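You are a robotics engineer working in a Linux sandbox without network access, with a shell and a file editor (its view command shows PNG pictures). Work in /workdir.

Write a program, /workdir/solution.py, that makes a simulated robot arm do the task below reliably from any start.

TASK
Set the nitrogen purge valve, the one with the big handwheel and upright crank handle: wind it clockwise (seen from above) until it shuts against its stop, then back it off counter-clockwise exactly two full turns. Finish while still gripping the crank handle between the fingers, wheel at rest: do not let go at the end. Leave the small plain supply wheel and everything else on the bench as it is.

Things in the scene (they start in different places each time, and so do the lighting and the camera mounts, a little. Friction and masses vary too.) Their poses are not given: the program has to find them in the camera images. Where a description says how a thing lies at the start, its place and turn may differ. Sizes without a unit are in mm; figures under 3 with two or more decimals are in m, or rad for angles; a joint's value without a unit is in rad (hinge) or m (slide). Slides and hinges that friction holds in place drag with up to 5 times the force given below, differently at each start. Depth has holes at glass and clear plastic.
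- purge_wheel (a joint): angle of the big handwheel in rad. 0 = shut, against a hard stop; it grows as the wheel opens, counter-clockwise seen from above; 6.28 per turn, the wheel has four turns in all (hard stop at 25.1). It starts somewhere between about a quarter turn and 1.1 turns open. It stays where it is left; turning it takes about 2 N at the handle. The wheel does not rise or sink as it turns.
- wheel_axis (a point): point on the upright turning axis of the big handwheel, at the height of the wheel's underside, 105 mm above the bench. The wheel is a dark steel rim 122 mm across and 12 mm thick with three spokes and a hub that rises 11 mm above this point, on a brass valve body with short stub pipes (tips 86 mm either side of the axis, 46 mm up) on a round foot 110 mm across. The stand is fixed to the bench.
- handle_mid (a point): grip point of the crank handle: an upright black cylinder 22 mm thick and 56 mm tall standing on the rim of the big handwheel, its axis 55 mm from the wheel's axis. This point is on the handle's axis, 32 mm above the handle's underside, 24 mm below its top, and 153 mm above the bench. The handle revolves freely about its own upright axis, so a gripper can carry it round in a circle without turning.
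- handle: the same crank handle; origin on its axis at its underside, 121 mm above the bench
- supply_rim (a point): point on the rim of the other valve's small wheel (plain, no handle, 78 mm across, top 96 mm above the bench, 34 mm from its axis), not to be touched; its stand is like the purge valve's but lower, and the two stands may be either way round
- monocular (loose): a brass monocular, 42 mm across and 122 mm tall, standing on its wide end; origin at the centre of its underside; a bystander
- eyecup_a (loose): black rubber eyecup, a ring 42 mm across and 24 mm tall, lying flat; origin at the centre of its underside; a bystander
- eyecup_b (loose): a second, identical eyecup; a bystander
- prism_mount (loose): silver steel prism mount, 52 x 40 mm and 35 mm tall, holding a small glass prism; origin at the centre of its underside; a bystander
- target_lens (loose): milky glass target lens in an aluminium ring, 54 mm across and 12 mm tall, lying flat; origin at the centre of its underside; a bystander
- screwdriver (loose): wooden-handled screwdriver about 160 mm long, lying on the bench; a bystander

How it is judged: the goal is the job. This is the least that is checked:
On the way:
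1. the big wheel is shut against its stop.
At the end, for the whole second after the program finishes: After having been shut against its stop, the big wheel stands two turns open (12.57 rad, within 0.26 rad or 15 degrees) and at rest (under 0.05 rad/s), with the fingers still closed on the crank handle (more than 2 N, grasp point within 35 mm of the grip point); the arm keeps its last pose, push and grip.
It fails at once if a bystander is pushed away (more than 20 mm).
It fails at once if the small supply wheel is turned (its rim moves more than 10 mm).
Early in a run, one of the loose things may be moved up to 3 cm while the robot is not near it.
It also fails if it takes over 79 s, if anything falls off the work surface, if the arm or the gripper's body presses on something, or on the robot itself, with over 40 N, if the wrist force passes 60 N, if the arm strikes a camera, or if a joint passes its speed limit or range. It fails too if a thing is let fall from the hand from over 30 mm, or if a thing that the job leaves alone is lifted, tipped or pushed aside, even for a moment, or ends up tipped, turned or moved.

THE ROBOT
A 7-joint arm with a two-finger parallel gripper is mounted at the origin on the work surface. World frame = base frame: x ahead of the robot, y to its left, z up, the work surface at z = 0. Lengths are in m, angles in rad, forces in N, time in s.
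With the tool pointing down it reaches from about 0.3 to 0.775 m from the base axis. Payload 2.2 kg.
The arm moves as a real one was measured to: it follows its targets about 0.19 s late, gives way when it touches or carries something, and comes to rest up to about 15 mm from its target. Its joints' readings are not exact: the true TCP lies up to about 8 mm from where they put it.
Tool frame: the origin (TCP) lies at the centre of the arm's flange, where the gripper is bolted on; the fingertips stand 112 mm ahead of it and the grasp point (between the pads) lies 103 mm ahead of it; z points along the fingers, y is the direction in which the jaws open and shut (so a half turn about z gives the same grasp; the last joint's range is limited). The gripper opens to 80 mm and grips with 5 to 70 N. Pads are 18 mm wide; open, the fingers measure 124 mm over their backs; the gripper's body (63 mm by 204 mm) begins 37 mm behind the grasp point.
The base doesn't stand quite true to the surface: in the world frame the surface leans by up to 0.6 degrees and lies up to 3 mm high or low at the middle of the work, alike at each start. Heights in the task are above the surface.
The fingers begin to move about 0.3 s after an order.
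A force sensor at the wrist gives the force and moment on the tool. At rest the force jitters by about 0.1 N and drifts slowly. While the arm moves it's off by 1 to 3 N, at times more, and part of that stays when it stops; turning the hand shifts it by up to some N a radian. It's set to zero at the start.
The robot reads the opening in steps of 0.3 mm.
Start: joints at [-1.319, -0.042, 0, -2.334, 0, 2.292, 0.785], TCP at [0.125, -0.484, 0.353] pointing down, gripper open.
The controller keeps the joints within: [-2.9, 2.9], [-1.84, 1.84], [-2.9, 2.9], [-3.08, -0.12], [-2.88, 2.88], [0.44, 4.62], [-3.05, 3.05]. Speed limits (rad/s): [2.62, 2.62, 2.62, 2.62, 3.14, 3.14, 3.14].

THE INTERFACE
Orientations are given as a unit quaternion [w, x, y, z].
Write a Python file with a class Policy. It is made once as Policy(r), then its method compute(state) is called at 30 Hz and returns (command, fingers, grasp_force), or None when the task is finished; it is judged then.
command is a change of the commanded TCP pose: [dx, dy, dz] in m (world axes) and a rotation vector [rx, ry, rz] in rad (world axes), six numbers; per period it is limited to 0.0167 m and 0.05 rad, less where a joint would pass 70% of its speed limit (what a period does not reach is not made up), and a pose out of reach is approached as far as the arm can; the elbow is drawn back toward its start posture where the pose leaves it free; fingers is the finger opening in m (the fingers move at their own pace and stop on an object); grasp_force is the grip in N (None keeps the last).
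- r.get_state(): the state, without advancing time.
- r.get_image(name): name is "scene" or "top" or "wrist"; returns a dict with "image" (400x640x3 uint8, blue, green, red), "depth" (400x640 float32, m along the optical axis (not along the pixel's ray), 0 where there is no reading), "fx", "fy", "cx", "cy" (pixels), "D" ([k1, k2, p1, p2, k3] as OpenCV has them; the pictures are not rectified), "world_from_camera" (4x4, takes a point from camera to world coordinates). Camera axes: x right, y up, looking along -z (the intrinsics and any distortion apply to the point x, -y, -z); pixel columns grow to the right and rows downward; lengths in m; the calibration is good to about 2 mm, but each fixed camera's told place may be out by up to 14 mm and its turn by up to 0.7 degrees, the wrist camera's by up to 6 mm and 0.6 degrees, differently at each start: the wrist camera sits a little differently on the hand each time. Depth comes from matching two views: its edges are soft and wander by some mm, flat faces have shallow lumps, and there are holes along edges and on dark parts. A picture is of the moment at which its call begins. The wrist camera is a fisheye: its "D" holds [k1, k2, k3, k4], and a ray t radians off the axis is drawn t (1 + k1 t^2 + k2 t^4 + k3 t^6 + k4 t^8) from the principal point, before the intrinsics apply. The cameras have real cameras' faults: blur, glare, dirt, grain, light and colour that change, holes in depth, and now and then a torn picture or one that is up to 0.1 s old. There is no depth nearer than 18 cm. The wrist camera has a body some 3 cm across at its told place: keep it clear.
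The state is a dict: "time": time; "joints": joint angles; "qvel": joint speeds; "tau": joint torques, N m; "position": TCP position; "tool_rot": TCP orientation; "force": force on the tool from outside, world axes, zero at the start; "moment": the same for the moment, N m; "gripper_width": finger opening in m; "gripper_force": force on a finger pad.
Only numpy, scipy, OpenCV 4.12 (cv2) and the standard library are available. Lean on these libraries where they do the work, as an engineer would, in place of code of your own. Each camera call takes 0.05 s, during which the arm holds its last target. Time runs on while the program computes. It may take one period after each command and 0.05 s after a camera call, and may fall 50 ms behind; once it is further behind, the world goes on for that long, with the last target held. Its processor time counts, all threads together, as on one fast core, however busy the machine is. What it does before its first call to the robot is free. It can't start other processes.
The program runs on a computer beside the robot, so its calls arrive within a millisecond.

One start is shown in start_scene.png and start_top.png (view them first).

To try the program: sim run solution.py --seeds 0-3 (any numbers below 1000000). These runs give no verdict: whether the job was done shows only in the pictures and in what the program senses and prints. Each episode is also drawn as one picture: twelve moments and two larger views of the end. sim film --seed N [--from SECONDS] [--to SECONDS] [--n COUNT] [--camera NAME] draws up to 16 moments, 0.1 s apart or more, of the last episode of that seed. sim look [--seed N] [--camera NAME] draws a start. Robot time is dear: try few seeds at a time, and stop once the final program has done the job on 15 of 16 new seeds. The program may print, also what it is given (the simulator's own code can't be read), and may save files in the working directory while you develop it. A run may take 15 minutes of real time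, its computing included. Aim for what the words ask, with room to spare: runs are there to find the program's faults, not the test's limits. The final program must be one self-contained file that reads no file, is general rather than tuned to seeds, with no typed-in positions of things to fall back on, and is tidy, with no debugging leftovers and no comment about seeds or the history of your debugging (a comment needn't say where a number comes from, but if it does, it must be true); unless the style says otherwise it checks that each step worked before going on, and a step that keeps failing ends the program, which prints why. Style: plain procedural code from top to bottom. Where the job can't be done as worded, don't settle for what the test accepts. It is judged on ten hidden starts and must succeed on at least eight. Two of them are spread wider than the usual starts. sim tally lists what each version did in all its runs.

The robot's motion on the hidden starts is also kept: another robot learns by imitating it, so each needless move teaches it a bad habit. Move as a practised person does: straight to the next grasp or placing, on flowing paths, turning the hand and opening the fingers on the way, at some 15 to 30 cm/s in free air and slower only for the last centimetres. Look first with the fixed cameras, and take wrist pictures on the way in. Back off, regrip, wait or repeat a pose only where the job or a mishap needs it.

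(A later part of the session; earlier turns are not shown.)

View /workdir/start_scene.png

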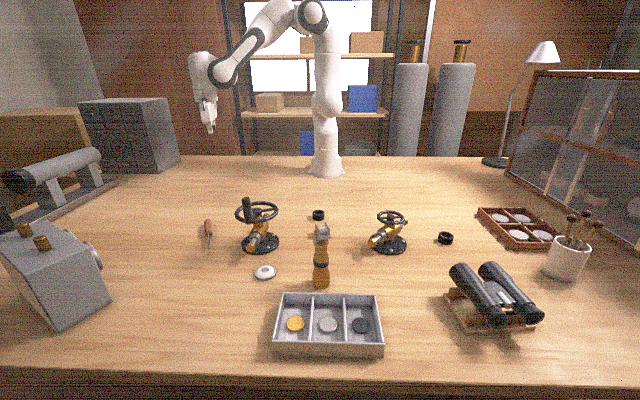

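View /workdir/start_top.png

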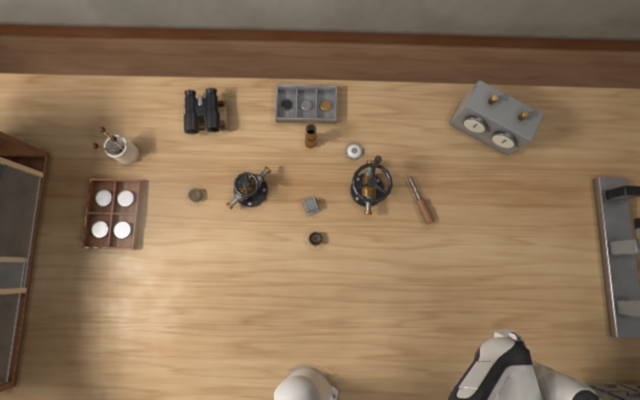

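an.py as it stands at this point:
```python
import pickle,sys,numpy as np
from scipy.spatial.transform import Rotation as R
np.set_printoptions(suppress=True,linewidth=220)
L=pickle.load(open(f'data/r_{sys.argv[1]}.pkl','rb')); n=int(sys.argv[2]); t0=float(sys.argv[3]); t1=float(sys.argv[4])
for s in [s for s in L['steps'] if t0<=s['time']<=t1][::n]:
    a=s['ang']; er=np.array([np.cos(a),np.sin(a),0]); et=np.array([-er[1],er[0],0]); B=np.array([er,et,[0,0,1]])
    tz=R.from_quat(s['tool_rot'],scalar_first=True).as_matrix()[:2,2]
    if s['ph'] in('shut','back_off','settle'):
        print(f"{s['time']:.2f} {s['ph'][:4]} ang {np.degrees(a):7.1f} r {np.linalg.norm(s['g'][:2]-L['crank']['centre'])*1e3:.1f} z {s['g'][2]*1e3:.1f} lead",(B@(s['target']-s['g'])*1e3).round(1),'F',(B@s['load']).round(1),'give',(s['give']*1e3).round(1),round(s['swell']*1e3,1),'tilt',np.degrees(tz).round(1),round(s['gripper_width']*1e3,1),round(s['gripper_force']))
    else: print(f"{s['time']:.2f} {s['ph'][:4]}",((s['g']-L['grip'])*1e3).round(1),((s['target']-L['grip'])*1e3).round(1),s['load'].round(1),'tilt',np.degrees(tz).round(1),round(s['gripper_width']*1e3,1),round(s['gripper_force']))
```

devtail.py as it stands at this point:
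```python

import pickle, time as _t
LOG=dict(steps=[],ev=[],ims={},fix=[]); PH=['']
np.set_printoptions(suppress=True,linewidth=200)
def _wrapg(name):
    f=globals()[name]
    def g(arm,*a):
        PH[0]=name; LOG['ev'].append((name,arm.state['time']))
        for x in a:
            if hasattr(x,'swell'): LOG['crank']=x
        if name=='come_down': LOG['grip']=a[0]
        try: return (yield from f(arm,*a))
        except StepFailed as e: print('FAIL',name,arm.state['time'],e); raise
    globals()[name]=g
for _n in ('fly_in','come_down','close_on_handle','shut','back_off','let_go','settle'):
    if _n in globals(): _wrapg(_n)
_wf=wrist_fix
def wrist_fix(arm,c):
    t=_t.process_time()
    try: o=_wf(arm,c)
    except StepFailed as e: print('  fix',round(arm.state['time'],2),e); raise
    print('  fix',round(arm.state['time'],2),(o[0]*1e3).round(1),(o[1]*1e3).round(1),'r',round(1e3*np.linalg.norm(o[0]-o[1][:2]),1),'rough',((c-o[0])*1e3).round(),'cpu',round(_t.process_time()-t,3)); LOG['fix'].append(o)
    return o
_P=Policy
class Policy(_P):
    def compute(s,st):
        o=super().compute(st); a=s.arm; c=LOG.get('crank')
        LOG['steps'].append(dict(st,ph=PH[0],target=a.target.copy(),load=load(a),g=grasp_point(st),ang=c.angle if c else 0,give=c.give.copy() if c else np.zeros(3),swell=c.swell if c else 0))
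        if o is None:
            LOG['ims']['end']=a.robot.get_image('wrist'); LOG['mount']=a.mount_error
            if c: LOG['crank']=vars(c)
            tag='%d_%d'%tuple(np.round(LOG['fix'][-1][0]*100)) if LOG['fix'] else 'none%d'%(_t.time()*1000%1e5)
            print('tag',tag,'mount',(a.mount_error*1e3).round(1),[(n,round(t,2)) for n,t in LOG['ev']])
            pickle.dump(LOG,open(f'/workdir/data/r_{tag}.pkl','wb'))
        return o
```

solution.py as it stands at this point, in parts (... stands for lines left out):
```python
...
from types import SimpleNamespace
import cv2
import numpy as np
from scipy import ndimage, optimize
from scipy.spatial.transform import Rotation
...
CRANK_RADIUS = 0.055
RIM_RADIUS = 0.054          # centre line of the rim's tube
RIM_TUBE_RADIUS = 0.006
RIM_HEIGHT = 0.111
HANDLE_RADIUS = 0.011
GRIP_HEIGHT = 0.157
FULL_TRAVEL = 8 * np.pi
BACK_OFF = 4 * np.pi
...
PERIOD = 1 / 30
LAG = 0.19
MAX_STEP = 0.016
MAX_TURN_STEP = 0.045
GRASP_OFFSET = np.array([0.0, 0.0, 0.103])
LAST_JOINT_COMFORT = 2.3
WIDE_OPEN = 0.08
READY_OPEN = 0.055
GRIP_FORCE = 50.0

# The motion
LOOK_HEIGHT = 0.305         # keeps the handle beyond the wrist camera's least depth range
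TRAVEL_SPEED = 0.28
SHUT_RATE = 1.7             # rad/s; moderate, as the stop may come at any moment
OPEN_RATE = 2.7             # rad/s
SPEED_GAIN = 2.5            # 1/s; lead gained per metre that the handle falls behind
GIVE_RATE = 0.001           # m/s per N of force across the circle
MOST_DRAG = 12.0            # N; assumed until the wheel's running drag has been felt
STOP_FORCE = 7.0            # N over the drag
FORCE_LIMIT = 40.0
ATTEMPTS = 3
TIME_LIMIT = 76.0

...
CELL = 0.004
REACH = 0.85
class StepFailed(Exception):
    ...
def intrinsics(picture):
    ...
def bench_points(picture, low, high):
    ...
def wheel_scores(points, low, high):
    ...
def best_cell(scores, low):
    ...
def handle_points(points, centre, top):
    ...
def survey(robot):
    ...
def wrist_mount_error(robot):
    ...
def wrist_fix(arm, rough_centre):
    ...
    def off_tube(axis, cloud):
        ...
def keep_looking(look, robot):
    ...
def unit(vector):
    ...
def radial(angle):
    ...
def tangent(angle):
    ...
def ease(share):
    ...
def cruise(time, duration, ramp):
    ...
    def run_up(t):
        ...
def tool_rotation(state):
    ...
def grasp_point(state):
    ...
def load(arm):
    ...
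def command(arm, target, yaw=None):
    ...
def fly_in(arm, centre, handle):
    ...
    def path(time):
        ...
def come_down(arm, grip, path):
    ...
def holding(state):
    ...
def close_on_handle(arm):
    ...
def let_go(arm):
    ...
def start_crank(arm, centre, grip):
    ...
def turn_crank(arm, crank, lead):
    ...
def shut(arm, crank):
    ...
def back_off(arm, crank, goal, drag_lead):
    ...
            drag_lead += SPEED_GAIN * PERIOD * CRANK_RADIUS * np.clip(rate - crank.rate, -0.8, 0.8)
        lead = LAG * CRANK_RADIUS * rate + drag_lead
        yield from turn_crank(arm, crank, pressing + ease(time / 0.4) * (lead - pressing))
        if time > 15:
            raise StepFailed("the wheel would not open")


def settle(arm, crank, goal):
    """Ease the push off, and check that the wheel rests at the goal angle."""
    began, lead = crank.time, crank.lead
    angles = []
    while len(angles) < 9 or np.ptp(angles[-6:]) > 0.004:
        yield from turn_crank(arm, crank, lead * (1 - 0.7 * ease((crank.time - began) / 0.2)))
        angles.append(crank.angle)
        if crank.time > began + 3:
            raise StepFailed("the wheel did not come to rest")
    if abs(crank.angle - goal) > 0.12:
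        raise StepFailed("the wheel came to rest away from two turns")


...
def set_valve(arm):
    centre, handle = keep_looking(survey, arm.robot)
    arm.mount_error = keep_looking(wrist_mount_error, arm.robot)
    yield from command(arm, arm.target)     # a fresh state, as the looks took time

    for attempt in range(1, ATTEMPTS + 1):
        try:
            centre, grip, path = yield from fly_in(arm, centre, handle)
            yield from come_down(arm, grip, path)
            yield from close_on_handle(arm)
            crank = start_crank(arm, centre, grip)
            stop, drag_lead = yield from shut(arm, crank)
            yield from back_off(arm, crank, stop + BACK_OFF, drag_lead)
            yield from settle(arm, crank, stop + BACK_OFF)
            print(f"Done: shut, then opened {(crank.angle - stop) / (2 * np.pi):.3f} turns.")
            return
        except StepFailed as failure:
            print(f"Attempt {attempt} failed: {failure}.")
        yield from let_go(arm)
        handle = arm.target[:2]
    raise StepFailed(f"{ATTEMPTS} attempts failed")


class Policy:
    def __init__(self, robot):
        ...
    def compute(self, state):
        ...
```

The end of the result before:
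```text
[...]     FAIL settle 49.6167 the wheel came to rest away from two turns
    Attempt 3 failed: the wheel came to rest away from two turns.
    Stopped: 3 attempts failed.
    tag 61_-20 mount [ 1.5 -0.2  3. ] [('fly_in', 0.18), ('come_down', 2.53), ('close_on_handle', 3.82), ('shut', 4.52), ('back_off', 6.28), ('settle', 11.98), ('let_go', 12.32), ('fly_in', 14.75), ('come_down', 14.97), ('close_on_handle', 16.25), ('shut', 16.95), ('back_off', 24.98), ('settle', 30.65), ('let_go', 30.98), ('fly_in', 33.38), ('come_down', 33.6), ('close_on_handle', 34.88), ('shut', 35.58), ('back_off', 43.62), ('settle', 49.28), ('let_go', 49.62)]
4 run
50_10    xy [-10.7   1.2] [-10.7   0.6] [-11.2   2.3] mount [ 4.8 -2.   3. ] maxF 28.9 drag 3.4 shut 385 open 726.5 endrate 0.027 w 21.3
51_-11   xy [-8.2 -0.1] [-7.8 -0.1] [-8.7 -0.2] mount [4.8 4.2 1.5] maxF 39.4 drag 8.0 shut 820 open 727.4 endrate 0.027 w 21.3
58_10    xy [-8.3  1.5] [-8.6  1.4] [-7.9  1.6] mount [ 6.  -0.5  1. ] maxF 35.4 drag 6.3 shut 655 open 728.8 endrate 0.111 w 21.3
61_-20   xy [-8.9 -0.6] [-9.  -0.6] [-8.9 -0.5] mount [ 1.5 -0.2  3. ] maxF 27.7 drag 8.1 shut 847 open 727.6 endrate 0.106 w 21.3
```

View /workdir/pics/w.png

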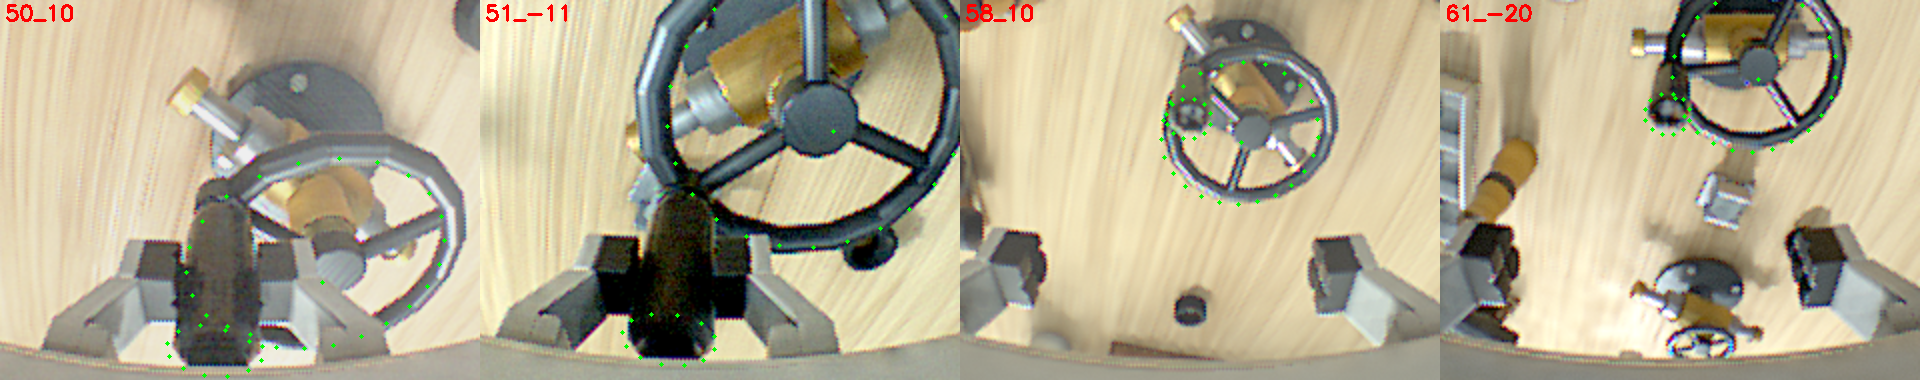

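```bash
cd /workdir; python3 an.py 51_-11 2 4.3 7.2 | cut -c1-100; echo;python3 an.py 51_-11 2 10.4 12| cut -c1-100; echo;  python3 an.py 51_-11 1 24.1 25| cut -c1-100; echo; python3 an.py 50_10 1 9.0 9.9| cut -c1-100
```

```text
4.32 clos [-77.1  -6.1  -2.2] [-72.2  -6.1  -0.5] [0.  0.1 0.1] tilt [-1.1  0.7] 36.0 0
4.38 clos [-77.   -6.1  -2.2] [-72.2  -6.1  -0.5] [0.1 0.2 0. ] tilt [-1.1  0.7] 29.5 0
4.45 clos [-76.9  -6.1  -2.3] [-72.2  -6.1  -0.5] [ 7.3  2.  -3.4] tilt [-1.1  0.6] 22.6 5
4.52 shut ang   142.2 r 55.3 z 156.3 lead [-3.1 -3.   1.9] F [ 1.8 -1.4  1.3] give [ 4.1 -0.2  1.9] 
4.58 shut ang   142.1 r 55.3 z 156.2 lead [-3.  -7.3  2.2] F [ 1.5 -0.   3.7] give [ 4.  -0.1  2.1] 
4.65 shut ang   142.1 r 55.4 z 156.3 lead [ -2.9 -16.1   2.4] F [0.8 1.3 3.2] give [ 3.9 -0.1  2.3] 
4.72 shut ang   141.9 r 55.4 z 156.3 lead [ -2.9 -27.8   2.6] F [1.3 4.5 3.8] give [ 3.9 -0.   2.6] 
4.78 shut ang   141.5 r 55.4 z 156.4 lead [ -2.8 -39.1   2.7] F [1.2 7.7 2.8] give [3.8 0.  2.8] 0.4
4.85 shut ang   139.9 r 55.6 z 156.5 lead [ -4.3 -48.9   2.5] F [-2.9  8.2 -2.3] give [ 3.9 -0.1  2.
4.92 shut ang   135.4 r 55.7 z 156.5 lead [ -7.5 -56.    2.2] F [-3.9  8.9 -3.5] give [ 4.1 -0.2  2.
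4.98 shut ang   127.9 r 56.0 z 156.6 lead [-11.1 -56.9   2. ] F [-5.5  9.6 -2.3] give [ 4.3 -0.5  2.
5.05 shut ang   118.2 r 56.2 z 156.7 lead [-12.7 -52.2   1.7] F [-5.9  9.  -2.6] give [ 4.5 -0.8  2.
5.12 shut ang   108.2 r 56.2 z 156.8 lead [-11.5 -45.1   1.5] F [-4.3  8.  -0.8] give [ 4.6 -1.1  2.
5.18 shut ang    98.7 r 56.1 z 156.8 lead [ -9.  -38.2   1.6] F [-1.8  7.5  1.2] give [ 4.6 -1.3  2.
5.25 shut ang    90.4 r 56.0 z 156.8 lead [ -6.4 -33.2   1.7] F [0.2 7.3 1.1] give [ 4.6 -1.3  2.2] 
5.32 shut ang    83.8 r 55.9 z 156.7 lead [ -4.4 -31.3   1.9] F [0.5 7.4 2.7] give [ 4.7 -1.3  2.3] 
5.38 shut ang    78.8 r 55.9 z 156.7 lead [ -3.1 -33.1   2. ] F [0.5 7.3 1.9] give [ 4.7 -1.2  2.5] 
5.45 shut ang    74.8 r 55.9 z 156.8 lead [ -2.4 -37.9   2.1] F [0.5 7.4 1.4] give [ 4.7 -1.2  2.6] 
5.52 shut ang    70.9 r 55.9 z 156.8 lead [ -2.3 -43.8   2.1] F [0.  8.  1.2] give [ 4.7 -1.2  2.7] 
5.58 shut ang    66.1 r 55.9 z 156.8 lead [ -3.  -48.5   2.1] F [-0.5  8.2  0. ] give [ 4.7 -1.2  2.
5.65 shut ang    59.7 r 55.9 z 156.8 lead [ -4.1 -50.2   2.1] F [-1.4  8.2 -0.6] give [ 4.6 -1.3  2.
5.72 shut ang    51.7 r 55.8 z 156.8 lead [ -4.9 -48.    2.1] F [-2.3  8.8 -0.4] give [ 4.5 -1.4  2.
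5.78 shut ang    43.1 r 55.6 z 156.7 lead [ -4.2 -43.4   2.8] F [-1.6 34.9 18.2] give [ 4.5 -1.5  3.
5.85 shut ang    43.4 r 55.6 z 156.7 lead [  0.2 -51.2   3. ] F [-1.3 22.5  7. ] give [ 4.3 -1.6  3.
5.92 shut ang    43.3 r 55.6 z 156.7 lead [  1.4 -58.6   3.2] F [-1.  22.8  3.2] give [ 4.3 -1.7  3.
5.98 shut ang    43.0 r 55.7 z 156.7 lead [  1.2 -65.9   3.5] F [-3.  26.2  3.8] give [ 4.1 -1.8  4.
6.05 back ang    42.7 r 55.8 z 156.7 lead [  0.6 -64.2   3.8] F [-4.1 29.9  5.1] give [ 3.9 -2.   4.
6.12 back ang    42.3 r 55.8 z 156.7 lead [  0.1 -52.4   4.3] F [-5.1 33.5  5.9] give [ 3.7 -2.2  4.
6.18 back ang    42.3 r 55.8 z 156.6 lead [ -0.4 -33.6   4.8] F [-5.4 32.5  6.5] give [ 3.4 -2.4  5.
6.25 back ang    42.6 r 55.9 z 156.5 lead [ -1.2 -12.1   5.4] F [-6.4 28.9  8.9] give [ 3.1 -2.7  5.
6.32 back ang    43.3 r 55.9 z 156.5 lead [-2.   8.4  5.8] F [-4.  17.8  3.4] give [ 2.9 -2.9  6. ] 
6.38 back ang    44.1 r 56.0 z 156.4 lead [-2.9 23.5  6. ] F [-3.2  8.2  2. ] give [ 2.7 -3.1  6.2] 
6.45 back ang    45.0 r 55.9 z 156.5 lead [-3.4 29.5  6. ] F [-1.2 -3.3 -1.3] give [ 2.6 -3.2  6.2] 
6.52 back ang    46.2 r 55.8 z 156.5 lead [-3.6 34.1  5.8] F [ 0.7 -8.2 -1.3] give [ 2.6 -3.2  6.1] 
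6.58 back ang    49.8 r 55.8 z 156.6 lead [-6.2 46.   5.7] F [ 0.2 -7.9 -0.8] give [ 2.7 -3.1  6. ] 
6.65 back ang    55.5 r 56.0 z 156.6 lead [-10.2  57.4   5.6] F [-1.4 -8.5 -0.5] give [ 2.6 -3.2  5.
6.72 back ang    63.2 r 56.1 z 156.6 lead [-15.1  66.6   5.6] F [-3.1 -8.9  0.5] give [ 2.6 -3.3  6.
6.78 back ang    73.5 r 56.2 z 156.6 lead [-20.9  70.6   5.6] F [-2.4 -8.5 -0.3] give [ 2.5 -3.5  6.
6.85 back ang    86.7 r 56.2 z 156.6 lead [-25.5  67.    5.5] F [-2.2 -9.3 -1.5] give [ 2.5 -3.6  5.
6.92 back ang   102.2 r 56.0 z 156.6 lead [-27.6  60.    5.4] F [-0.4 -8.2 -2.5] give [ 2.5 -3.7  5.
6.98 back ang   118.8 r 55.8 z 156.6 lead [-27.4  53.8   5.2] F [ 0.3 -8.2 -3.5] give [ 2.5 -3.7  5.
7.05 back ang   134.7 r 55.4 z 156.5 lead [-24.8  48.2   5. ] F [ 1.5 -8.6 -3.8] give [ 2.4 -3.6  5.
7.12 back ang   149.1 r 55.0 z 156.5 lead [-20.5  42.7   5. ] F [ 6.6 -8.4  0.2] give [ 2.2 -3.5  5.
7.18 back ang   161.1 r 54.7 z 156.4 lead [-15.8  37.8   5.2] F [ 7.9 -7.8  1.4] give [ 1.7 -3.3  5.

10.42 back ang   653.0 r 54.8 z 156.3 lead [-18.7  52.2   3.3] F [-1.2 -8.3  0.8] give [ 0.3 -1.   3
10.48 back ang   664.9 r 54.7 z 156.3 lead [-16.9  48.1   3.4] F [ 0.9 -7.5  1.4] give [ 0.3 -1.   3
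10.55 back ang   675.9 r 54.7 z 156.4 lead [-14.8  45.7   3.4] F [ 2.8 -7.9  0.2] give [ 0.4 -1.1  3
10.62 back ang   685.5 r 54.6 z 156.5 lead [-12.7  45.9   3.2] F [ 4.6 -7.2 -1.1] give [ 0.6 -1.3  3
10.68 back ang   694.2 r 54.7 z 156.5 lead [-11.3  48.4   3.1] F [ 5.1 -8.4 -1.6] give [ 0.9 -1.4  3
10.75 back ang   702.8 r 54.8 z 156.6 lead [-10.5  48.8   2.9] F [ 4.2 -7.9 -1.9] give [ 1.2 -1.5  3
10.82 back ang   712.3 r 55.2 z 156.6 lead [-10.8  45.9   2.9] F [-2.9 -7.8  2.4] give [ 1.2 -1.5  3
10.88 back ang   722.0 r 55.5 z 156.6 lead [-11.   39.8   3.3] F [-5.9 -8.1  4.1] give [ 0.7 -1.5  3
10.95 back ang   731.2 r 55.5 z 156.6 lead [-9.3 31.6  3.5] F [-1.9 -7.1  3.3] give [ 0.5 -1.5  3.9]
11.02 back ang   739.1 r 55.6 z 156.7 lead [-6.8 20.7  3.6] F [-1.1 -7.   1.3] give [ 0.5 -1.6  4. ]
11.08 back ang   744.5 r 55.5 z 156.7 lead [-4.7 12.8  3.6] F [ 0.8 -6.1  0.1] give [ 0.5 -1.6  4. ]
11.15 back ang   746.8 r 55.4 z 156.7 lead [-3.2 11.6  3.5] F [ 3.4 -6.1 -1.8] give [ 0.7 -1.5  3.9]
11.22 back ang   746.9 r 55.4 z 156.7 lead [-2.3 17.4  3.4] F [ 2.7 -5.   0.4] give [ 0.9 -1.4  3.9]
11.28 back ang   746.9 r 55.4 z 156.7 lead [-1.8 24.7  3.4] F [ 2.5 -5.4  0.1] give [ 1.  -1.3  3.9]
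11.35 back ang   747.1 r 55.5 z 156.7 lead [-1.6 32.   3.5] F [ 2.3 -7.4 -0.2] give [ 1.2 -1.2  3.9]
11.42 back ang   748.3 r 55.5 z 156.7 lead [-2.1 37.8  3.5] F [ 1.6 -8.1  0.4] give [ 1.3 -1.2  3.9]
11.48 back ang   751.5 r 55.7 z 156.7 lead [-3.7 37.3  3.6] F [-0.2 -8.4  1. ] give [ 1.3 -1.2  4. ]
11.55 back ang   756.8 r 55.8 z 156.7 lead [-4.7 28.7  3.6] F [-1.7 -8.2  1.6] give [ 1.2 -1.2  4.1]
11.62 sett ang   762.7 r 55.8 z 156.7 lead [-4.9 23.3  3.6] F [-1.2 -6.9 -0.3] give [ 1.1 -1.3  4.1]
11.68 sett ang   767.2 r 55.7 z 156.8 lead [-3.8 18.8  3.5] F [ 1.2 -6.5 -1.8] give [ 1.2 -1.2  4. ]
11.75 sett ang   769.6 r 55.7 z 156.8 lead [-2.3 10.4  3.5] F [ 2.9 -7.1 -1. ] give [ 1.3 -1.1  4. ]
11.82 sett ang   770.9 r 55.7 z 156.8 lead [-1.4  5.9  3.3] F [ 3.4 -6.5 -1.6] give [ 1.4 -0.9  3.8]
11.88 sett ang   771.0 r 55.7 z 156.8 lead [-0.7  5.9  3.2] F [ 3.5 -6.1 -1.8] give [ 1.6 -0.8  3.7]
11.95 sett ang   771.0 r 55.7 z 156.8 lead [-0.2  5.9  3.1] F [ 3.3 -6.2 -1.4] give [ 1.7 -0.6  3.6]

24.12 shut ang  -651.6 r 54.8 z 156.7 lead [ -6.5 -40.1   2.9] F [0.  7.7 0.8] give [ 1.7 -0.5  3. ]
24.15 shut ang  -654.2 r 54.8 z 156.7 lead [ -6.4 -41.3   2.9] F [-0.2  7.9  1.2] give [ 1.7 -0.5  3
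24.18 shut ang  -656.9 r 54.8 z 156.8 lead [ -6.5 -42.6   2.9] F [-0.3  7.9  1.2] give [ 1.7 -0.5  3
24.22 shut ang  -659.6 r 54.8 z 156.8 lead [ -6.6 -43.9   3. ] F [-0.3  8.2  0.8] give [ 1.7 -0.5  3
24.25 shut ang  -662.4 r 54.9 z 156.8 lead [ -6.8 -45.1   3. ] F [-0.4  7.6  0.8] give [ 1.6 -0.5  3
24.28 shut ang  -665.3 r 54.9 z 156.8 lead [ -7.1 -46.    3. ] F [-0.5  7.6  0.4] give [ 1.6 -0.5  3
24.32 shut ang  -668.5 r 54.9 z 156.8 lead [ -7.4 -46.5   3. ] F [-0.8  7.3  0.2] give [ 1.6 -0.5  3
24.35 shut ang  -671.8 r 54.9 z 156.8 lead [ -7.7 -46.7   3. ] F [-1.   7.5  0.3] give [ 1.6 -0.6  3
24.38 shut ang  -675.3 r 55.0 z 156.8 lead [ -8.  -46.4   3. ] F [-0.5  8.1 -0.2] give [ 1.6 -0.6  3
24.42 shut ang  -676.9 r 54.8 z 156.6 lead [ -6.3 -48.4   3.7] F [ 0.8 27.1 16.3] give [ 1.6 -0.6  3
24.45 shut ang  -676.6 r 54.9 z 156.8 lead [ -3.7 -52.2   3.4] F [ 0.9 16.  -3.5] give [ 1.6 -0.5  3
24.48 shut ang  -677.0 r 54.9 z 156.6 lead [ -3.1 -55.9   3.8] F [-0.1 23.2  8.3] give [ 1.6 -0.5  3
24.52 shut ang  -677.0 r 54.9 z 156.7 lead [ -2.2 -59.6   3.7] F [ 1.  21.1  0.3] give [ 1.6 -0.5  3
24.55 shut ang  -677.2 r 54.9 z 156.7 lead [ -2.2 -63.3   3.9] F [-0.7 24.   4.4] give [ 1.6 -0.5  4
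24.58 shut ang  -677.3 r 55.0 z 156.7 lead [ -2.2 -67.    4. ] F [-1.5 25.   2.6] give [ 1.6 -0.6  4
24.62 back ang  -677.5 r 55.0 z 156.7 lead [ -2.3 -66.9   4.1] F [-2.4 27.4  4. ] give [ 1.5 -0.6  4
24.65 back ang  -677.6 r 55.1 z 156.7 lead [ -2.5 -65.2   4.3] F [-3.  29.4  3.9] give [ 1.5 -0.7  4
24.68 back ang  -677.8 r 55.1 z 156.7 lead [ -2.8 -60.4   4.4] F [-3.6 31.3  4.7] give [ 1.4 -0.8  4
24.72 back ang  -678.0 r 55.1 z 156.7 lead [ -3.  -53.2   4.6] F [-4.1 32.7  5.1] give [ 1.3 -0.9  4
24.75 back ang  -678.0 r 55.1 z 156.6 lead [ -3.1 -44.1   4.9] F [-4.2 32.7  4.9] give [ 1.2 -0.9  4
24.78 back ang  -678.0 r 55.1 z 156.6 lead [ -3.2 -33.9   5.1] F [-4.1 31.8  5.3] give [ 1.1 -1.   5
24.82 back ang  -677.9 r 55.1 z 156.5 lead [ -3.5 -22.9   5.3] F [-4.5 30.1  5.2] give [ 1.  -1.1  5
24.85 back ang  -677.7 r 55.1 z 156.4 lead [ -3.7 -11.9   5.6] F [-3.9 28.2  7.4] give [ 0.9 -1.2  5
24.88 back ang  -677.4 r 55.1 z 156.4 lead [-3.9 -1.   5.9] F [-2.8 23.   5.6] give [ 0.8 -1.3  5.6]
24.92 back ang  -677.1 r 55.1 z 156.4 lead [-4.1  9.1  6. ] F [-1.6 18.2  3.3] give [ 0.8 -1.3  5.7]
24.95 back ang  -676.8 r 55.1 z 156.3 lead [-4.4 17.9  6.2] F [-1.6 14.1  4.1] give [ 0.7 -1.4  5.8]
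24.98 back ang  -676.3 r 55.1 z 156.3 lead [-4.6 24.6  6.2] F [-1.   7.8  1.4] give [ 0.7 -1.4  5.9]

9.02 shut ang  -370.0 r 55.3 z 157.6 lead [ -1.8 -19.7   3.2] F [-5.8  1.7  5.7] give [4.2 0.4 3.4] 
9.05 shut ang  -372.9 r 55.5 z 157.5 lead [ -2.  -19.2   3.4] F [-5.4  1.2  4.6] give [4.1 0.5 3.5] 
9.08 shut ang  -375.5 r 55.5 z 157.5 lead [ -2.  -19.8   3.5] F [-3.1  1.7  3.2] give [4.  0.5 3.6] 
9.12 shut ang  -377.7 r 55.6 z 157.5 lead [ -2.2 -21.3   3.6] F [-1.6  2.   2.1] give [3.9 0.5 3.7] 
9.15 shut ang  -379.6 r 55.8 z 157.5 lead [ -2.4 -23.5   3.7] F [-1.5  2.5  2.4] give [3.9 0.5 3.8] 
9.18 shut ang  -381.5 r 55.9 z 157.5 lead [ -2.6 -26.3   3.8] F [-0.9  2.6  1.8] give [3.8 0.6 3.8] 
9.22 shut ang  -383.3 r 56.0 z 157.5 lead [ -3.  -29.3   3.8] F [-0.5  2.6  1.2] give [3.8 0.6 3.9] 
9.25 shut ang  -385.4 r 56.2 z 157.4 lead [ -3.6 -32.1   3.9] F [-0.7  3.3  1.8] give [3.8 0.6 3.9] 
9.28 shut ang  -387.7 r 56.4 z 157.4 lead [ -4.4 -34.5   4. ] F [-0.5  3.5  1.5] give [3.8 0.6 4. ] 
9.32 shut ang  -388.9 r 56.5 z 157.4 lead [ -4.1 -38.2   3.8] F [-1.5 17.3 -6.6] give [3.7 0.6 3.8] 
9.35 shut ang  -388.6 r 56.3 z 157.3 lead [ -2.4 -42.    3.9] F [ 0.6 11.4  1.2] give [3.8 0.6 3.8] 
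9.38 shut ang  -388.9 r 56.2 z 157.3 lead [ -1.8 -45.6   3.8] F [ 2.3 16.1 -3.5] give [3.8 0.6 3.7] 
9.42 shut ang  -389.0 r 56.2 z 157.3 lead [ -1.2 -49.3   3.8] F [ 2.5 17.2 -1.8] give [3.9 0.5 3.6] 
9.45 shut ang  -389.2 r 56.1 z 157.3 lead [ -1.  -52.9   3.7] F [ 2.5 20.  -3.3] give [4.  0.5 3.5] 
9.48 shut ang  -389.3 r 56.1 z 157.2 lead [ -0.7 -56.6   3.6] F [ 2.5 21.7 -3.1] give [4.  0.4 3.4] 
9.52 back ang  -389.4 r 56.1 z 157.2 lead [ -0.5 -56.6   3.5] F [ 2.1 23.6 -3.6] give [4.1 0.4 3.3] 
9.55 back ang  -389.5 r 56.1 z 157.2 lead [ -0.3 -55.2   3.4] F [ 2.3 25.6 -3.8] give [4.2 0.4 3.2] 
9.58 back ang  -389.7 r 56.1 z 157.2 lead [ -0.1 -51.3   3.3] F [ 2.1 27.4 -3.8] give [4.2 0.3 3. ] 
9.62 back ang  -389.7 r 56.1 z 157.2 lead [  0.2 -45.4   3.2] F [ 2.4 28.5 -4.1] give [4.3 0.3 2.9] 
9.65 back ang  -389.7 r 56.0 z 157.2 lead [  0.6 -38.    3. ] F [ 2.8 27.7 -3.9] give [4.4 0.2 2.8] 
9.68 back ang  -389.6 r 56.0 z 157.2 lead [  0.9 -29.6   2.9] F [ 2.9 26.9 -3.8] give [4.5 0.2 2.6] 
9.72 back ang  -389.6 r 56.0 z 157.2 lead [  1.  -20.7   2.8] F [ 2.5 26.4 -3.4] give [4.5 0.2 2.5] 
9.75 back ang  -389.5 r 55.9 z 157.2 lead [  1.4 -11.6   2.7] F [ 3.7 24.2 -3.5] give [4.6 0.1 2.4] 
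9.78 back ang  -389.2 r 55.9 z 157.3 lead [ 1.7 -2.7  2.4] F [ 4.7 21.1 -5.1] give [4.8 0.  2.2] -1.
9.82 back ang  -389.0 r 55.8 z 157.3 lead [2.1 5.7 2.2] F [ 5.1 17.4 -5. ] give [ 4.9 -0.1  2.1] -1.
9.85 back ang  -388.6 r 55.8 z 157.3 lead [ 2.2 13.2  2.1] F [ 3.9 11.1 -1.9] give [ 5.  -0.1  2. ] 
9.88 back ang  -388.4 r 55.8 z 157.4 lead [ 2.5 19.   2. ] F [ 4.1  6.8 -1.7] give [ 5.2 -0.2  2. ]
```

```bash
cd /workdir; python3 - <<'E'
s=open('solution.py').read()
a=s.index('def shut('); b=s.index('def settle')
s=s[:a]+'''def resistance(arm, crank):
    """Counter-clockwise force of the handle on the hand."""
    return load(arm)[:2] @ tangent(crank.angle)


def shut(arm, crank):
    """Wind clockwise until the wheel stalls under a push well over its drag.

    Returns the lead that the drag took up on the way.
    """
    began, aim = crank.time, crank.angle
    angles, running = [crank.angle] * 2, []
    while True:
        aim -= SHUT_RATE * ease((crank.time - began) / 0.3) * PERIOD
        yield from turn_crank(arm, crank, CRANK_RADIUS * (aim - crank.angle))
        angles.append(crank.angle)
        if crank.rate < -SHUT_RATE / 2:
            running.append((resistance(arm, crank), -crank.lead + CRANK_LAG * CRANK_RADIUS * crank.rate))
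        drag, drag_lead = np.median(running, axis=0) if len(running) > 4 else (MOST_DRAG, 0.01)
        if resistance(arm, crank) > drag + STOP_FORCE and np.ptp(angles[-3:]) < 0.012:
            return drag_lead
        if angles[0] - crank.angle > FULL_TRAVEL + 0.5 or crank.lead < -0.09:
            raise StepFailed("the wheel did not come up against its stop")


def reverse_push(arm, crank, drag_lead):
    """Swing the push round to counter-clockwise. Returns the stop's angle, read as the hand unflexes."""
    began, pressing, stop = crank.time, crank.lead, crank.angle
    while crank.time < began + 0.4:
        share = np.sin(min((crank.time - began + PERIOD) / 0.4, 1) * np.pi / 2)
        yield from turn_crank(arm, crank, pressing + share * (drag_lead - pressing))
        if resistance(arm, crank) > 4:
            stop = crank.angle
    return stop


def back_off(arm, crank, goal):
    """Wind counter-clockwise to the goal angle, trimming the lead to the drag as it goes."""
    began, start, ramp = crank.time, crank.angle, 0.8
    duration = ramp + (goal - start) / OPEN_RATE
    trim = crank.lead / CRANK_RADIUS

    def planned(time):
        return start + (goal - start) * cruise(time, duration, ramp)

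    while crank.angle + 0.15 * crank.rate < goal - 0.02:
        time = crank.time - began
        trim += TRIM_GAIN * PERIOD * (planned(time - CRANK_LAG) - crank.angle)
        lead = CRANK_RADIUS * (planned(time) + trim - crank.angle)
        if time > duration + 4 or lead > 0.11:
            raise StepFailed("the wheel would not open two turns")
        yield from turn_crank(arm, crank, lead)


'''+s[b:]
s=s.replace('''            stop, drag_lead = yield from shut(arm, crank)
            yield from back_off(arm, crank, stop + BACK_OFF, drag_lead)
''','''            drag_lead = yield from shut(arm, crank)
            stop = yield from reverse_push(arm, crank, drag_lead)
            yield from back_off(arm, crank, stop + BACK_OFF)
''')
s=s.replace("SPEED_GAIN = 2.5            # 1/s; lead gained per metre that the handle falls behind\n","CRANK_LAG = 0.24            # s by which the handle trails its plan\nTRIM_GAIN = 1.0             # 1/s\n").replace("SHUT_RATE = 1.7","SHUT_RATE = 1.5").replace("goal) > 0.12","goal) > 0.15")
open('solution.py','w').write(s)
E
sed -i "s/'shut','back_off','let_go'/'shut','reverse_push','back_off','let_go'/" devtail.py; sed -i "s/in('shut',/in('shut','reverse_push',/" an.py mom.py
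rm data/r_*; cat solution.py devtail.py > dev.py; sim run dev.py --seeds 0-2 | grep -v drawn; python3 mom.py;  python3 an.py 51_-11 3 4.4 13 | cut -c1-82; python3 an.py 50_10 3 14 17 | cut -c1-82
```

```text
seed 0: ran (17.57 s)
  peaks (forces smoothed over 0.04 s; joint_speed as a share of its limit): {'wrist_N': 12.62, 'joint_speed': 0.22}
  printed:
      fix 2.88 [496.6  99.8] [550.9  94.7 160.5] r 54.6 rough [-7. 10.] cpu 0.026
      fix 3.1 [497.  100.4] [552.1  95.8 161. ] r 55.2 rough [-7. 10.] cpu 0.029
    Done: shut, then opened 1.993 turns.
    tag 50_10 mount [ 4.8 -2.   3. ] [('fly_in', 0.18), ('come_down', 3.1), ('close_on_handle', 4.38), ('shut', 5.08), ('reverse_push', 10.08), ('back_off', 10.48), ('settle', 15.82)]
seed 1: ran (13.63 s)
  peaks (forces smoothed over 0.04 s; joint_speed as a share of its limit): {'wrist_N': 19.51, 'joint_speed': 0.21}
  printed:
      fix 2.28 [ 509.7 -107. ] [466.  -72.5 157.2] r 55.7 rough [-8. 15.] cpu 0.023
      fix 2.5 [ 510.8 -108.1] [466.4 -73.3 158. ] r 56.4 rough [-9. 16.] cpu 0.026
    Done: shut, then opened 1.996 turns.
    tag 51_-11 mount [4.8 4.2 1.5] [('fly_in', 0.18), ('come_down', 2.5), ('close_on_handle', 3.78), ('shut', 4.48), ('reverse_push', 6.25), ('back_off', 6.65), ('settle', 11.88)]
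seed 2: ran (16.5 s)
  peaks (forces smoothed over 0.04 s; joint_speed as a share of its limit): {'wrist_N': 17.79, 'joint_speed': 0.23}
  printed:
      fix 2.82 [583.7  96.7] [570.5  43.5 155.3] r 54.8 rough [-4. 15.] cpu 0.023
      fix 3.03 [583.4  97.8] [570.4  43.  156.5] r 56.4 rough [-3. 14.] cpu 0.024
    Done: shut, then opened 1.995 turns.
    tag 58_10 mount [ 6.  -0.5  1. ] [('fly_in', 0.18), ('come_down', 3.03), ('close_on_handle', 4.32), ('shut', 5.02), ('reverse_push', 9.08), ('back_off', 9.48), ('settle', 14.72)]
3 run
50_10    xy [-10.8   1.2] [-10.5   0.5] [-10.6   1.9] mount [ 4.8 -2.   3. ] maxF 13.3 drag 3.5 shut 384 open 718.1 endrate 0.059 w 21.3
51_-11   xy [-7.3  0.3] [-7.   0.2] [-7.6  0.1] mount [4.8 4.2 1.5] maxF 29.3 drag 8.3 shut 98 open 719.5 endrate 0.082 w 21.3
58_10    xy [-9.2  1.7] [-9.2  1.6] [-9.2  1.8] mount [ 6.  -0.5  1. ] maxF 22.8 drag 6.5 shut 294 open 719.0 endrate 0.022 w 21.3
4.42 clos [ 0.6  1.5 -1.7] [5.5 1.5 0.1] [0.1 0.  0.2] tilt [-1.1  0.6] 26.0 0
4.52 shut ang   142.2 r 54.9 z 156.3 lead [-3.2 -2.6  1.9] F [ 1.8 -1.4  1.3] give
4.62 shut ang   142.1 r 54.9 z 156.2 lead [-3.  -4.7  2.2] F [1.2 0.6 3.2] give [ 
4.72 shut ang   142.0 r 55.0 z 156.3 lead [ -2.8 -10.7   2.5] F [0.9 1.3 2.8] give
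4.82 shut ang   141.9 r 54.9 z 156.3 lead [ -2.6 -18.7   2.9] F [1.3 4.2 3.6] give
4.92 shut ang   141.6 r 54.9 z 156.3 lead [ -2.3 -26.7   3.2] F [1.4 7.4 3.5] give
5.02 shut ang   140.2 r 55.0 z 156.5 lead [ -3.2 -33.7   3. ] F [-2.   8.  -1.2] g
5.12 shut ang   136.1 r 55.0 z 156.5 lead [ -4.9 -38.1   2.8] F [-2.6  8.1 -1.5] g
5.22 shut ang   129.0 r 54.8 z 156.6 lead [ -6.4 -39.9   2.6] F [-2.3  7.8 -1. ] g
5.32 shut ang   120.5 r 54.6 z 156.7 lead [ -6.9 -40.3   2.4] F [-2.2  8.1  0.1] g
5.42 shut ang   111.9 r 54.3 z 156.7 lead [ -6.6 -40.6   2.3] F [-1.6  7.8 -0.4] g
5.52 shut ang   103.0 r 54.0 z 156.8 lead [ -6.1 -40.6   2.3] F [-1.1  7.8  0.8] g
5.62 shut ang    93.9 r 53.8 z 156.8 lead [ -5.4 -40.3   2.4] F [-0.5  7.9  0.5] g
5.72 shut ang    84.8 r 53.6 z 156.8 lead [ -4.5 -40.    2.4] F [-0.8  8.1  0.2] g
5.82 shut ang    75.7 r 53.4 z 156.8 lead [ -3.7 -39.5   2.4] F [-0.8  8.   0.4] g
5.92 shut ang    66.7 r 53.3 z 156.8 lead [ -2.9 -39.1   2.5] F [-0.9  8.1  0.5] g
6.02 shut ang    57.7 r 53.2 z 156.8 lead [ -2.3 -38.6   2.6] F [-0.6  8.   0.8] g
6.12 shut ang    48.9 r 53.1 z 156.8 lead [ -1.7 -38.1   2.7] F [-0.4  7.9  0.8] g
6.22 shut ang    44.1 r 53.2 z 156.9 lead [  1.  -41.9   3. ] F [-2.3 13.  -2.6] g
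6.32 reve ang    43.7 r 53.1 z 156.8 lead [  2.4 -21.4   3.5] F [-1.5 19.4  3. ] g
6.42 reve ang    44.0 r 53.3 z 156.7 lead [ 1.7 -4.1  4. ] F [-3.9 14.8  4.6] give
6.52 reve ang    44.6 r 53.4 z 156.6 lead [0.9 7.5 4.4] F [-2.6  5.   1.3] give [ 
6.62 reve ang    45.0 r 53.4 z 156.6 lead [ 0.4 11.5  4.6] F [-1.7 -0.5  0.7] give
6.72 back ang    45.4 r 53.3 z 156.6 lead [ 0.4 11.4  4.5] F [-0.5 -4.5 -0.7] give
6.82 back ang    45.5 r 53.2 z 156.7 lead [ 0.5 12.1  4.4] F [ 0.6 -5.1 -1.1] give
6.92 back ang    45.6 r 53.3 z 156.7 lead [ 0.7 14.7  4.3] F [ 0.5 -5.1 -0.7] give
7.02 back ang    45.7 r 53.3 z 156.7 lead [ 0.7 19.8  4.2] F [ 0.6 -6.5 -0.7] give
7.12 back ang    46.1 r 53.3 z 156.7 lead [ 0.6 27.3  4.1] F [ 0.5 -7.  -0.3] give
7.22 back ang    48.7 r 53.4 z 156.7 lead [-0.9 35.6  4.1] F [-0.2 -7.7 -0.1] give
7.32 back ang    54.5 r 53.5 z 156.7 lead [-4.  43.   4.1] F [-1.8 -8.1  0.4] give
7.42 back ang    63.5 r 53.5 z 156.7 lead [-8.  49.   4.2] F [-1.7 -8.3  0.1] give
7.52 back ang    75.5 r 53.6 z 156.7 lead [-12.   52.7   4.2] F [-1.2 -8.2  0.1] g
7.62 back ang    90.1 r 53.8 z 156.6 lead [-15.5  54.2   4.2] F [-0.1 -8.  -1.1] g
7.72 back ang   106.6 r 54.1 z 156.6 lead [-18.1  54.    4.2] F [ 1.3 -8.6 -0.6] g
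7.82 back ang   124.5 r 54.5 z 156.5 lead [-19.3  52.9   4.2] F [ 2.5 -8.  -0.1] g
7.92 back ang   143.0 r 54.9 z 156.5 lead [-19.2  51.2   4.2] F [ 2.6 -7.8 -0.9] g
8.02 back ang   161.3 r 55.3 z 156.3 lead [-17.9  49.5   4.3] F [ 3.9 -8.9  0.7] g
8.12 back ang   178.8 r 56.1 z 156.3 lead [-17.3  48.2   3.9] F [ -6.8  -7.9 -10.4
8.22 back ang   194.0 r 56.3 z 156.2 lead [-15.9  48.9   3.7] F [-1.5 -8.3 -3.6] g
8.32 back ang   207.6 r 56.6 z 156.2 lead [-14.7  51.    3.6] F [ 0.2 -8.1 -1.2] g
8.42 back ang   220.4 r 56.8 z 156.2 lead [-14.1  53.9   3.6] F [ 0.2 -8.1 -0.3] g
8.52 back ang   233.7 r 56.9 z 156.1 lead [-14.2  56.1   3.5] F [ 0.4 -8.8 -1. ] g
8.62 back ang   248.0 r 57.0 z 156.2 lead [-14.3  57.2   3.3] F [-0.1 -8.4 -1.4] g
8.72 back ang   263.2 r 57.1 z 156.2 lead [-14.6  57.4   3.3] F [-2.4 -8.4 -0.5] g
8.82 back ang   278.7 r 56.8 z 156.2 lead [-14.2  57.    3.2] F [-1.5 -8.2  0.3] g
8.92 back ang   294.6 r 56.3 z 156.3 lead [-13.6  56.2   3.2] F [-2.3 -8.9  0.6] g
9.02 back ang   311.0 r 55.7 z 156.4 lead [-13.   54.7   3.2] F [-1.2 -8.7  0.6] g
9.12 back ang   327.9 r 55.0 z 156.5 lead [-12.3  52.5   3.2] F [-1.6 -8.4  1.7] g
9.22 back ang   344.8 r 54.4 z 156.6 lead [-11.2  50.2   3.2] F [ 0.8 -8.   0.5] g
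9.32 back ang   361.1 r 54.2 z 156.6 lead [-11.7  48.5   3.7] F [-7.  -7.9  4.1] g
9.42 back ang   376.1 r 53.8 z 156.6 lead [-11.8  48.4   3.9] F [-3.6 -7.6  1.6] g
9.52 back ang   390.0 r 53.6 z 156.7 lead [-12.2  49.6   4.1] F [-3.3 -7.7  1.6] g
9.62 back ang   403.6 r 53.4 z 156.7 lead [-13.   51.4   4.2] F [-1.9 -7.9  1. ] g
9.72 back ang   418.0 r 53.4 z 156.7 lead [-14.4  52.7   4.2] F [-0.7 -8.4  0.3] g
9.82 back ang   433.2 r 53.4 z 156.7 lead [-15.6  53.2   4.2] F [ 1.1 -8.9  0.2] g
9.92 back ang   449.4 r 53.7 z 156.7 lead [-16.7  53.    4.2] F [ 1.  -8.1 -1. ] g
10.02 back ang   466.1 r 54.1 z 156.6 lead [-17.4  52.2   4.1] F [ 1.1 -8.5 -1.8] 
10.12 back ang   483.2 r 54.4 z 156.6 lead [-17.6  51.1   4.1] F [ 1.8 -8.5 -0.6] 
10.22 back ang   500.6 r 54.8 z 156.5 lead [-17.3  49.5   4.1] F [ 1.8 -8.2 -0.4] 
10.32 back ang   518.0 r 55.2 z 156.4 lead [-16.6  47.8   4.2] F [ 2.1 -8.  -0.2] 
10.42 back ang   534.6 r 55.8 z 156.3 lead [-15.9  46.6   4.2] F [-1.7 -7.9 -3.9] 
10.52 back ang   549.3 r 56.2 z 156.2 lead [-15.6  47.3   3.8] F [-1.3 -7.  -2.5] 
10.62 back ang   562.5 r 56.5 z 156.2 lead [-15.2  49.5   3.6] F [-0.8 -7.7 -1.9] 
10.72 back ang   574.9 r 56.7 z 156.2 lead [-15.1  52.6   3.6] F [ 0.8 -8.2 -0.7] 
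10.82 back ang   587.8 r 56.9 z 156.2 lead [-15.7  55.2   3.4] F [ 0.5 -9.2 -1.1] 
10.92 back ang   601.9 r 57.0 z 156.2 lead [-16.5  56.8   3.4] F [-0.1 -8.2 -0.7] 
11.02 back ang   617.0 r 57.0 z 156.2 lead [-17.3  57.3   3.3] F [-1.6 -8.5 -0.5] 
11.12 back ang   632.7 r 56.8 z 156.2 lead [-17.6  57.3   3.3] F [-1.6 -8.   0.5] 
11.22 back ang   648.7 r 56.4 z 156.3 lead [-17.4  56.9   3.3] F [-1.2 -8.   0.8] 
11.32 back ang   665.2 r 55.8 z 156.4 lead [-17.   55.8   3.3] F [-1.4 -7.6  1.1] 
11.42 back ang   682.4 r 55.1 z 156.5 lead [-16.3  53.7   3.3] F [ 0.3 -7.9  0.5] 
11.52 back ang   700.1 r 54.4 z 156.6 lead [-14.6  49.5   3.2] F [ 2.2 -8.7 -0.1] 
11.62 back ang   717.4 r 54.3 z 156.6 lead [-13.4  43.5   3.6] F [-8.1 -8.   8. ] 
11.72 back ang   732.4 r 53.7 z 156.6 lead [-10.9  37.4   3.8] F [-1.7 -8.3  2.6] 
11.82 back ang   744.2 r 53.5 z 156.7 lead [-8.2 31.7  3.9] F [ 0.1 -7.1  0.4] giv
11.92 sett ang   752.7 r 53.2 z 156.7 lead [-6.  28.5  3.8] F [ 1.7 -7.  -0.2] giv
12.02 sett ang   759.0 r 53.2 z 156.7 lead [-3.4 14.1  3.8] F [ 2.5 -7.9 -0.7] giv
12.12 sett ang   763.0 r 53.1 z 156.8 lead [-1.9  8.5  3.5] F [ 3.3 -6.1 -2.2] giv
12.22 sett ang   763.1 r 53.1 z 156.8 lead [-0.8  8.5  3.3] F [ 3.8 -5.7 -1.8] giv
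14.02 back ang    62.5 r 51.7 z 157.9 lead [-11.1  39.9   3.8] F [-1.4 -2.9  2. ] 
14.12 back ang    76.2 r 51.4 z 157.9 lead [-11.4  41.8   4. ] F [-0.1 -3.6  1.7] 
14.22 back ang    90.7 r 51.4 z 157.9 lead [-12.   43.    4.1] F [ 0.8 -3.8  0.8] 
14.32 back ang   106.1 r 51.7 z 157.8 lead [-12.5  43.5   4.3] F [ 2.7 -3.5  0.9] 
14.42 back ang   122.3 r 52.3 z 157.7 lead [-13.3  43.2   4.4] F [ 0.8 -3.8  0.2] 
14.52 back ang   138.7 r 53.0 z 157.6 lead [-13.5  42.5   4.5] F [ 2.1 -4.2  0.3] 
14.62 back ang   155.5 r 53.8 z 157.5 lead [-13.4  41.3   4.5] F [ 2.5 -3.5 -0.4] 
14.72 back ang   172.6 r 54.7 z 157.4 lead [-13.2  39.6   4.6] F [ 2.5 -3.2 -0.8] 
14.82 back ang   189.5 r 55.8 z 157.3 lead [-12.9  37.7   4.7] F [ 2.2 -3.9 -1. ] 
14.92 back ang   205.4 r 56.9 z 157.2 lead [-13.3  36.7   4.2] F [-3.9 -2.2 -7. ] 
15.02 back ang   218.7 r 57.6 z 157.1 lead [-13.3  38.4   3.6] F [-1.2 -2.7 -4.9] 
15.12 back ang   230.6 r 58.1 z 157.1 lead [-13.6  41.6   3.4] F [-0.3 -3.4 -2.2] 
15.22 back ang   242.8 r 58.5 z 157.1 lead [-14.5  44.6   3.2] F [-0.2 -3.1 -2.2] 
15.32 back ang   255.4 r 58.7 z 157.2 lead [-15.1  46.4   2.9] F [ 0.9 -3.7 -2.2] 
15.42 back ang   268.8 r 58.7 z 157.2 lead [-15.3  45.7   2.7] F [ 1.2 -3.5 -1. ] 
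15.52 back ang   282.9 r 58.6 z 157.3 lead [-14.9  42.    2.6] F [-0.3 -3.7 -0.6] 
15.62 back ang   296.4 r 58.2 z 157.3 lead [-13.   36.3   2.5] F [ 0.9 -2.   0.4] 
15.72 back ang   308.3 r 57.6 z 157.4 lead [-10.2  29.4   2.4] F [ 1.8 -2.3  0.9] 
15.82 sett ang   317.8 r 57.0 z 157.5 lead [-7.6 24.7  2.4] F [ 2.7 -2.1  0.5] giv
15.92 sett ang   324.4 r 56.5 z 157.6 lead [-4.8 15.7  2.3] F [ 3.3 -1.9 -0.3] giv
16.02 sett ang   328.7 r 56.2 z 157.6 lead [-2.9  6.7  2.3] F [ 2.8 -1.7  0.4] giv
16.12 sett ang   329.4 r 56.2 z 157.6 lead [-1.9  6.7  2.3] F [ 2.8 -1.   0.2] giv
16.22 sett ang   329.4 r 56.2 z 157.6 lead [-1.5  6.7  2.3] F [ 2.5 -0.8  0.1] giv
```

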